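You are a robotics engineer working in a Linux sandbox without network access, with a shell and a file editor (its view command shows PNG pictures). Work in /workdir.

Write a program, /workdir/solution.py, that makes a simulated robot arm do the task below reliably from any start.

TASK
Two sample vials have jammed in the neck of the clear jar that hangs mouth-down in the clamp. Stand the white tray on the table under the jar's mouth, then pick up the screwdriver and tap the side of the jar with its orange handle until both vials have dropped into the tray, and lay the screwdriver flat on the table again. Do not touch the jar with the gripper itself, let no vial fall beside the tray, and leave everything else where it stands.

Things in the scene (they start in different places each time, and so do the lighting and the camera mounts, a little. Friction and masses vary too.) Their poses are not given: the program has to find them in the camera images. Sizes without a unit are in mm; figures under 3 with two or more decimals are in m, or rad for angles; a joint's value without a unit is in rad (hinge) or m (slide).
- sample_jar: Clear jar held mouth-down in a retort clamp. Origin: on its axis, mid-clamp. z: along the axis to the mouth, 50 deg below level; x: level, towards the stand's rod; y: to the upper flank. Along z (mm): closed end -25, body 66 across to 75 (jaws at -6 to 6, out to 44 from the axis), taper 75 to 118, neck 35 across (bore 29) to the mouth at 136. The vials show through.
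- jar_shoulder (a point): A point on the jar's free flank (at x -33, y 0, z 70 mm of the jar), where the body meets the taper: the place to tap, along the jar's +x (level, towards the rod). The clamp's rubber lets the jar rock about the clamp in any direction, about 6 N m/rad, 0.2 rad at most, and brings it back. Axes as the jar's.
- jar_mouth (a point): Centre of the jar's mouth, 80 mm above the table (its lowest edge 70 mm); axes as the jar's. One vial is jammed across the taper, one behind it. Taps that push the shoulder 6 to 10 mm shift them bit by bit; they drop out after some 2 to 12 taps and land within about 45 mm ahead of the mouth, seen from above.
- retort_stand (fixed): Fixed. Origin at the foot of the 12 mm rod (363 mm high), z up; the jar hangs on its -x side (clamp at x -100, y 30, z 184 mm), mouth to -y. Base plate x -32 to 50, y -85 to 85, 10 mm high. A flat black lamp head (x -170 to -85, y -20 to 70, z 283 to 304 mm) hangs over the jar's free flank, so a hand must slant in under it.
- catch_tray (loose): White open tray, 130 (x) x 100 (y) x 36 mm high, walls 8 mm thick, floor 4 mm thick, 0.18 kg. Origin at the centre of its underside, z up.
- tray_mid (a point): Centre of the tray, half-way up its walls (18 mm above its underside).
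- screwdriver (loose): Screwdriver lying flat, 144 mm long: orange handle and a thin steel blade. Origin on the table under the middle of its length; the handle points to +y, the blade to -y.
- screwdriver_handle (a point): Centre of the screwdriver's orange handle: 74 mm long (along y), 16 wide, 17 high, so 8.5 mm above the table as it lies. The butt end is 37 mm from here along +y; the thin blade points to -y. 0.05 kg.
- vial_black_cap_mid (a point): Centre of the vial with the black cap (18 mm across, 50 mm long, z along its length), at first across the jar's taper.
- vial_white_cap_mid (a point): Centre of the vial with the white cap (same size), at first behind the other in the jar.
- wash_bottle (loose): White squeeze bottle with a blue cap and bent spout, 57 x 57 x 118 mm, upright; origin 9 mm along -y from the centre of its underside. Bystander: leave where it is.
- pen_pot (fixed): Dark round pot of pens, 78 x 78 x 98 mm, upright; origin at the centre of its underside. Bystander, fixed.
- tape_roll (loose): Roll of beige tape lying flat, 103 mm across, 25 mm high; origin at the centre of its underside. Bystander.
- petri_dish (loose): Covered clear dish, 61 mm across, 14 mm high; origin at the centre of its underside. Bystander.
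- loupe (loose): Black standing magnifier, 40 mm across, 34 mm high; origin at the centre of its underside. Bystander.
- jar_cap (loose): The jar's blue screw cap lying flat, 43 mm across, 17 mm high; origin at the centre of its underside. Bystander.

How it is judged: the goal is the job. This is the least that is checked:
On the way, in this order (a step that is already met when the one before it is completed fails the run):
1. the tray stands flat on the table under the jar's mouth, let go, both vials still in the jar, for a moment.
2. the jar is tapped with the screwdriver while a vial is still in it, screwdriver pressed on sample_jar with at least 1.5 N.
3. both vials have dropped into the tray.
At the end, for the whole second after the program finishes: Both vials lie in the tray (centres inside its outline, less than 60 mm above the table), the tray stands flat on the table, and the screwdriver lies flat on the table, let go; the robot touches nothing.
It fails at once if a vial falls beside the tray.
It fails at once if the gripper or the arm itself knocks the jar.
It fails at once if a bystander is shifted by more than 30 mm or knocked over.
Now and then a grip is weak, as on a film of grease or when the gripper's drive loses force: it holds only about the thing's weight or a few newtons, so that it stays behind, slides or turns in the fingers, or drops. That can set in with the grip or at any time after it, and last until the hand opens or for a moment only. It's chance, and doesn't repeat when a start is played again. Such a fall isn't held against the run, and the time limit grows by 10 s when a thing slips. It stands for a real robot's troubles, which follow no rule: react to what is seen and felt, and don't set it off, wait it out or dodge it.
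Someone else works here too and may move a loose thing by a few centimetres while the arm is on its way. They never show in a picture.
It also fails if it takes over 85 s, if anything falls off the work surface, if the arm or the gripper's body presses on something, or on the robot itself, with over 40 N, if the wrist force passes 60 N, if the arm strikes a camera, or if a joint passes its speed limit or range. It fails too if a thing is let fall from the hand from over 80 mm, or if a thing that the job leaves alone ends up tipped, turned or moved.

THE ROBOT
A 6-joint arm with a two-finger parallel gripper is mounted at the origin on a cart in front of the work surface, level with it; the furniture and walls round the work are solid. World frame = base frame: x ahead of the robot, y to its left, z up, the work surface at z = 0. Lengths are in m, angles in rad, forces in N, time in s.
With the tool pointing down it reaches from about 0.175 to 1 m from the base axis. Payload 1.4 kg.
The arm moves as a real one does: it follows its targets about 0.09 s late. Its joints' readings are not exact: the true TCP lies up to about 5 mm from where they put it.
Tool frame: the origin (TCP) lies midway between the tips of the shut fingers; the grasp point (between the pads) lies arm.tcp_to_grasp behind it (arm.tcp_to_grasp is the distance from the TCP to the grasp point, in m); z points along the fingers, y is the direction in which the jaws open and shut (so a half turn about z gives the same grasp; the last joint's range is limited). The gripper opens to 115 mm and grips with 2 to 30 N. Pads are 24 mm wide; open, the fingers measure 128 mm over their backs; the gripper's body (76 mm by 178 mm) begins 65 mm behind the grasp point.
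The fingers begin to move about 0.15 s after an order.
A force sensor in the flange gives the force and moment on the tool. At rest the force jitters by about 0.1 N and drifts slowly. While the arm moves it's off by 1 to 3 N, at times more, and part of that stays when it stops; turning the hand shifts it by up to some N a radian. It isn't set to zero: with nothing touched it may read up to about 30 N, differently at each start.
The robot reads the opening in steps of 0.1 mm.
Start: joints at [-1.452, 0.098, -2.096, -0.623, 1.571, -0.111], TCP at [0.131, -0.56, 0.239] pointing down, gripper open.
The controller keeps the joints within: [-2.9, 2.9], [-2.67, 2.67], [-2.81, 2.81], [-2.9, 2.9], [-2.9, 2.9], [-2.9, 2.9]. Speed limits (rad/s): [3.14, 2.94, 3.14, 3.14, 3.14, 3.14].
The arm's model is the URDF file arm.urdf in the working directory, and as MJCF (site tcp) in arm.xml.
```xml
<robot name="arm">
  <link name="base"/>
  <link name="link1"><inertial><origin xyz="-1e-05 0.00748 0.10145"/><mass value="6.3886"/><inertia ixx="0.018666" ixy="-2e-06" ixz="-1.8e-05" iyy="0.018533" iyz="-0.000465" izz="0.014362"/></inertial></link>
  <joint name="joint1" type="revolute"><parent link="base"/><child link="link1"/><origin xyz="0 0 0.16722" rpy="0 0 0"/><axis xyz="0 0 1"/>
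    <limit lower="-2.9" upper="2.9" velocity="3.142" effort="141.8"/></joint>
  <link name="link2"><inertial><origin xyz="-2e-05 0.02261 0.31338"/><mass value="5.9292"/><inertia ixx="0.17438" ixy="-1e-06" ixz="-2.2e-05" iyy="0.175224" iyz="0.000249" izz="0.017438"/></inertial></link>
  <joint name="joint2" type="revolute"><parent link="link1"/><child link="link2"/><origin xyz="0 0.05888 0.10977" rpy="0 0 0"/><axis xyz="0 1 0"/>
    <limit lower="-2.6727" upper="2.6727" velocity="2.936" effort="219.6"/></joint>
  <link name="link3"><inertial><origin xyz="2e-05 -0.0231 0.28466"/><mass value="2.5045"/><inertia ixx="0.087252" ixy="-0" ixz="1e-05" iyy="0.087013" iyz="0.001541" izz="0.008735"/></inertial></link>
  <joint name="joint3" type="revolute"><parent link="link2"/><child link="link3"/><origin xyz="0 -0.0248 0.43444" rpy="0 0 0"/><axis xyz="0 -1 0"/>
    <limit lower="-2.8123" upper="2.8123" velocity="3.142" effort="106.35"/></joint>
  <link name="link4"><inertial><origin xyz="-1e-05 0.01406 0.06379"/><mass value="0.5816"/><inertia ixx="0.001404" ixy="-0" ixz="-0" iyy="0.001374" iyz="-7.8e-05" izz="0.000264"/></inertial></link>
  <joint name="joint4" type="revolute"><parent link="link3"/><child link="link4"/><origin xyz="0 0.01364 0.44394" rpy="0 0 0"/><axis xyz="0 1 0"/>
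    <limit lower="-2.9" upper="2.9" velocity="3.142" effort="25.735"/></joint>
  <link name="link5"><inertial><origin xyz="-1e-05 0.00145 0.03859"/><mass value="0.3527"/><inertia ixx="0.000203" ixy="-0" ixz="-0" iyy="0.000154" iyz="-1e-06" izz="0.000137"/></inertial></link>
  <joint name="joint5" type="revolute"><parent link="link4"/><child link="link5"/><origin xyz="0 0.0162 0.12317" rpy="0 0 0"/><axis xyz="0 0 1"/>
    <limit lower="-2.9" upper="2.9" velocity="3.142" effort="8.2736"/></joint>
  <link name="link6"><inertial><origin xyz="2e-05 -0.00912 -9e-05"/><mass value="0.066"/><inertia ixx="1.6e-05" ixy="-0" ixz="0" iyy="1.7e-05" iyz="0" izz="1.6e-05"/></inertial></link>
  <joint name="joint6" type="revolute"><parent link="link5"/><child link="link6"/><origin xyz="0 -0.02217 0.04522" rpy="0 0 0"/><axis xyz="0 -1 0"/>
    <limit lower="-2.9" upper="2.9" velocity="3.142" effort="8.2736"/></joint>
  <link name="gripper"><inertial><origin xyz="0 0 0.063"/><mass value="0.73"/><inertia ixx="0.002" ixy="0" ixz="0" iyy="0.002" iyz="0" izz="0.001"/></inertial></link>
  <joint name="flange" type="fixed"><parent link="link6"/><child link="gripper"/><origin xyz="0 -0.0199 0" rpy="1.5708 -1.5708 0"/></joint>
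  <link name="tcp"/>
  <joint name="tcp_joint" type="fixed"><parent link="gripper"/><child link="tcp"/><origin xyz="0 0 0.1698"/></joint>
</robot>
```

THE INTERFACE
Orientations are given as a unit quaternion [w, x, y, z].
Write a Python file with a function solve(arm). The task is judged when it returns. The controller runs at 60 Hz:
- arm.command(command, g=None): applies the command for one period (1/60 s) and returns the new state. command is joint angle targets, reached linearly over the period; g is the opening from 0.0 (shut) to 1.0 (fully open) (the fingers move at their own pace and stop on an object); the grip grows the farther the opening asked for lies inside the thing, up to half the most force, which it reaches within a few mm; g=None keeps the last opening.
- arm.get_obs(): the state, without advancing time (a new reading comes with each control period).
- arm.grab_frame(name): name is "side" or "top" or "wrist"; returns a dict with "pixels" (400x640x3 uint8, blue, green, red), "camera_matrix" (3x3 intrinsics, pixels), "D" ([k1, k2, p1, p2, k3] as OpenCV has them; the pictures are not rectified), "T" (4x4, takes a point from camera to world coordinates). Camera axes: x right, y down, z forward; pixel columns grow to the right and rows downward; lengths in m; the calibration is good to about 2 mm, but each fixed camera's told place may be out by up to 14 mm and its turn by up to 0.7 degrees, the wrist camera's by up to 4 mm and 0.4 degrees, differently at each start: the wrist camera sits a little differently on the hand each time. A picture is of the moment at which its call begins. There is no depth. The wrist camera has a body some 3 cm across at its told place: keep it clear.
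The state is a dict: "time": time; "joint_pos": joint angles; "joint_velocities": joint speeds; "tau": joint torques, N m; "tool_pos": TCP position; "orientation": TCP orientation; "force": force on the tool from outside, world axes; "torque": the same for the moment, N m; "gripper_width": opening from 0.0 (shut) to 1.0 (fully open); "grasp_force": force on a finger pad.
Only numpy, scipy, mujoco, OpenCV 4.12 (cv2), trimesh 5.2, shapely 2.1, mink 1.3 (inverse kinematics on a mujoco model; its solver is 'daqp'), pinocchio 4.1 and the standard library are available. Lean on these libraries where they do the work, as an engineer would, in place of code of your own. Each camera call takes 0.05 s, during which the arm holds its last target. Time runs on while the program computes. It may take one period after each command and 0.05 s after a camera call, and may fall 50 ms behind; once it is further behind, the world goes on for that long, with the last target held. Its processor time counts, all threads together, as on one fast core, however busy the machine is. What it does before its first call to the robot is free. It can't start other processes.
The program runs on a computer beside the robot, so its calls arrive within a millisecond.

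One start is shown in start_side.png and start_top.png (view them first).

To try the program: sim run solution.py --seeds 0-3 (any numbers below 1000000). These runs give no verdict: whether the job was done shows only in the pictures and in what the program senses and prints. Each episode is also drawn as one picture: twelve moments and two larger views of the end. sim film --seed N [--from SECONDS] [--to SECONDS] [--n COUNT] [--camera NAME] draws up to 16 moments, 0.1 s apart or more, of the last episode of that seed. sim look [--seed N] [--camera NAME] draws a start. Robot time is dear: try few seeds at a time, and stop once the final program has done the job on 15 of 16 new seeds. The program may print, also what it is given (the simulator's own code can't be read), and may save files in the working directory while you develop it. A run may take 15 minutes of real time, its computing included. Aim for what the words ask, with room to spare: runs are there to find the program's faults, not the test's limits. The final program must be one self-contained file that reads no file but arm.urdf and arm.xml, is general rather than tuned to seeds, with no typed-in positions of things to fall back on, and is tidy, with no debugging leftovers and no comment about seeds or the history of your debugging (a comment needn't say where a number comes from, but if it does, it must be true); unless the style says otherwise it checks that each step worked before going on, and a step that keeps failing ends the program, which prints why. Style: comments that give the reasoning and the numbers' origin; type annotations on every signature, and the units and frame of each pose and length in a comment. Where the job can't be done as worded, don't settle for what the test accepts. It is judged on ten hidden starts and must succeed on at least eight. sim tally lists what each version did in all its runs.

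View /workdir/start_side.png

View /workdir/start_top.png

```bash
cd /workdir; ls -la; cat arm.xml; sim --help; nproc; python -V
```

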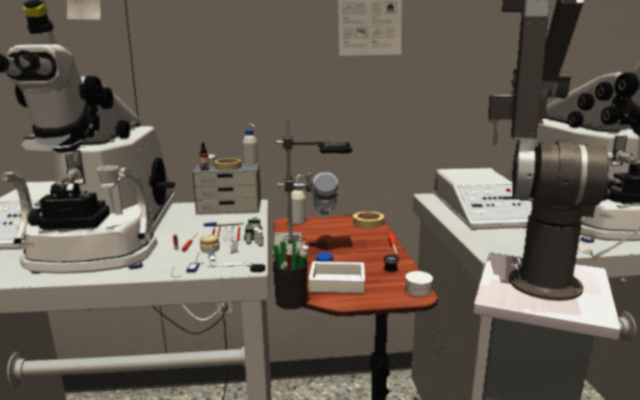

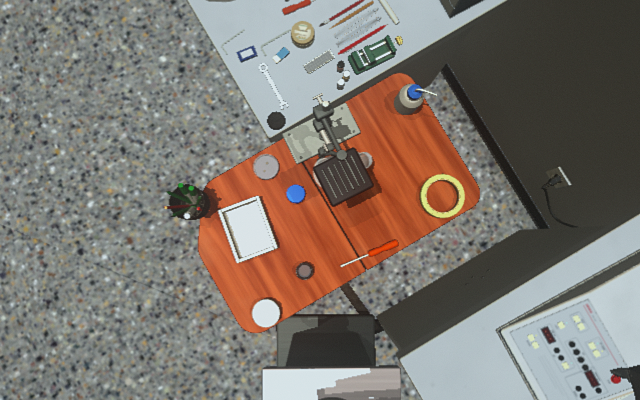

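```text
total 820
drwxr-xr-x  3 agent agent   4096 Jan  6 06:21 .
drwxr-xr-x 23 root  root    4096 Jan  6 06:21 ..
-rw-r--r--  1 agent agent   3050 Jan  1  1970 arm.urdf
-rw-r--r--  1 agent agent   2087 Jan  1  1970 arm.xml
drwxr-xr-x  2 agent agent   4096 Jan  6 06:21 pics
-rw-r--r--  1 agent agent 367775 Jan  1  1970 start_side.png
-rw-r--r--  1 agent agent 447530 Jan  1  1970 start_top.png
<mujoco model="arm">
  <compiler angle="radian" eulerseq="XYZ"/>
  <worldbody>
    <body name="link1" pos="0 0 0.16722" euler="0 0 0">
      <joint name="joint1" axis="0 0 1" range="-2.9 2.9" armature="4.1"/>
      <inertial pos="-1e-05 0.00748 0.10145" mass="6.3886" fullinertia="0.018666 0.018533 0.014362 -2e-06 -1.8e-05 -0.000465"/>
      <body name="link2" pos="0 0.05888 0.10977" euler="0 0 0">
        <joint name="joint2" axis="0 1 0" range="-2.6727 2.6727" armature="10.9"/>
        <inertial pos="-2e-05 0.02261 0.31338" mass="5.9292" fullinertia="0.17438 0.175224 0.017438 -1e-06 -2.2e-05 0.000249"/>
        <body name="link3" pos="0 -0.0248 0.43444" euler="0 0 0">
          <joint name="joint3" axis="0 -1 0" range="-2.8123 2.8123" armature="3.72"/>
          <inertial pos="2e-05 -0.0231 0.28466" mass="2.5045" fullinertia="0.087252 0.087013 0.008735 -0 1e-05 0.001541"/>
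          <body name="link4" pos="0 0.01364 0.44394" euler="0 0 0">
            <joint name="joint4" axis="0 1 0" range="-2.9 2.9" armature="0.237"/>
            <inertial pos="-1e-05 0.01406 0.06379" mass="0.5816" fullinertia="0.001404 0.001374 0.000264 -0 -0 -7.8e-05"/>
            <body name="link5" pos="0 0.0162 0.12317" euler="0 0 0">
              <joint name="joint5" axis="0 0 1" range="-2.9 2.9" armature="0.0234"/>
              <inertial pos="-1e-05 0.00145 0.03859" mass="0.3527" fullinertia="0.000203 0.000154 0.000137 -0 -0 -1e-06"/>
              <body name="link6" pos="0 -0.02217 0.04522" euler="0 0 0">
                <joint name="joint6" axis="0 -1 0" range="-2.9 2.9" armature="0.0195"/>
                <inertial pos="2e-05 -0.00912 -9e-05" mass="0.066" fullinertia="1.6e-05 1.7e-05 1.6e-05 -0 0 0"/>
                <body name="gripper" pos="0 -0.0199 0" euler="1.5708 -1.5708 0">
                  <inertial pos="0 0 0.063" mass="0.73" diaginertia="0.002 0.002 0.001"/>
                  <site name="tcp" pos="0 0 0.1698"/>
                </body>
              </body>
            </body>
          </body>
        </body>
      </body>
    </body>
  </worldbody>
</mujoco>usage: sim [-h] {run,look,film,tally} ...

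positional arguments:
  {run,look,film,tally}

options:
  -h, --help            show this help message and exit
4
Python 3.13.15
```

```bash
cd /workdir; for c in run look film tally; do sim $c --help; done; ls pics; sim look --seed 1; sim look --seed 2 --camera top; ls pics
```

```text
usage: sim run [-h] [--seeds SEEDS] [--film] program

positional arguments:
  program

options:
  -h, --help     show this help message and exit
  --seeds SEEDS
  --film
usage: sim look [-h] [--seed SEED] [--camera CAMERA]

options:
  -h, --help       show this help message and exit
  --seed SEED
  --camera CAMERA
usage: sim film [-h] [--seed SEED] [--from START] [--to STOP] [--n N]
                [--camera CAMERA]

options:
  -h, --help       show this help message and exit
  --seed SEED
  --from START
  --to STOP
  --n N
  --camera CAMERA
usage: sim tally [-h] [program]

positional arguments:
  program

options:
  -h, --help  show this help message and exit
picture: /workdir/pics/look_1.png
picture: /workdir/pics/look_2.png
look_1.png
look_2.png
```

View /workdir/pics/look_1.png

View /workdir/pics/look_2.png

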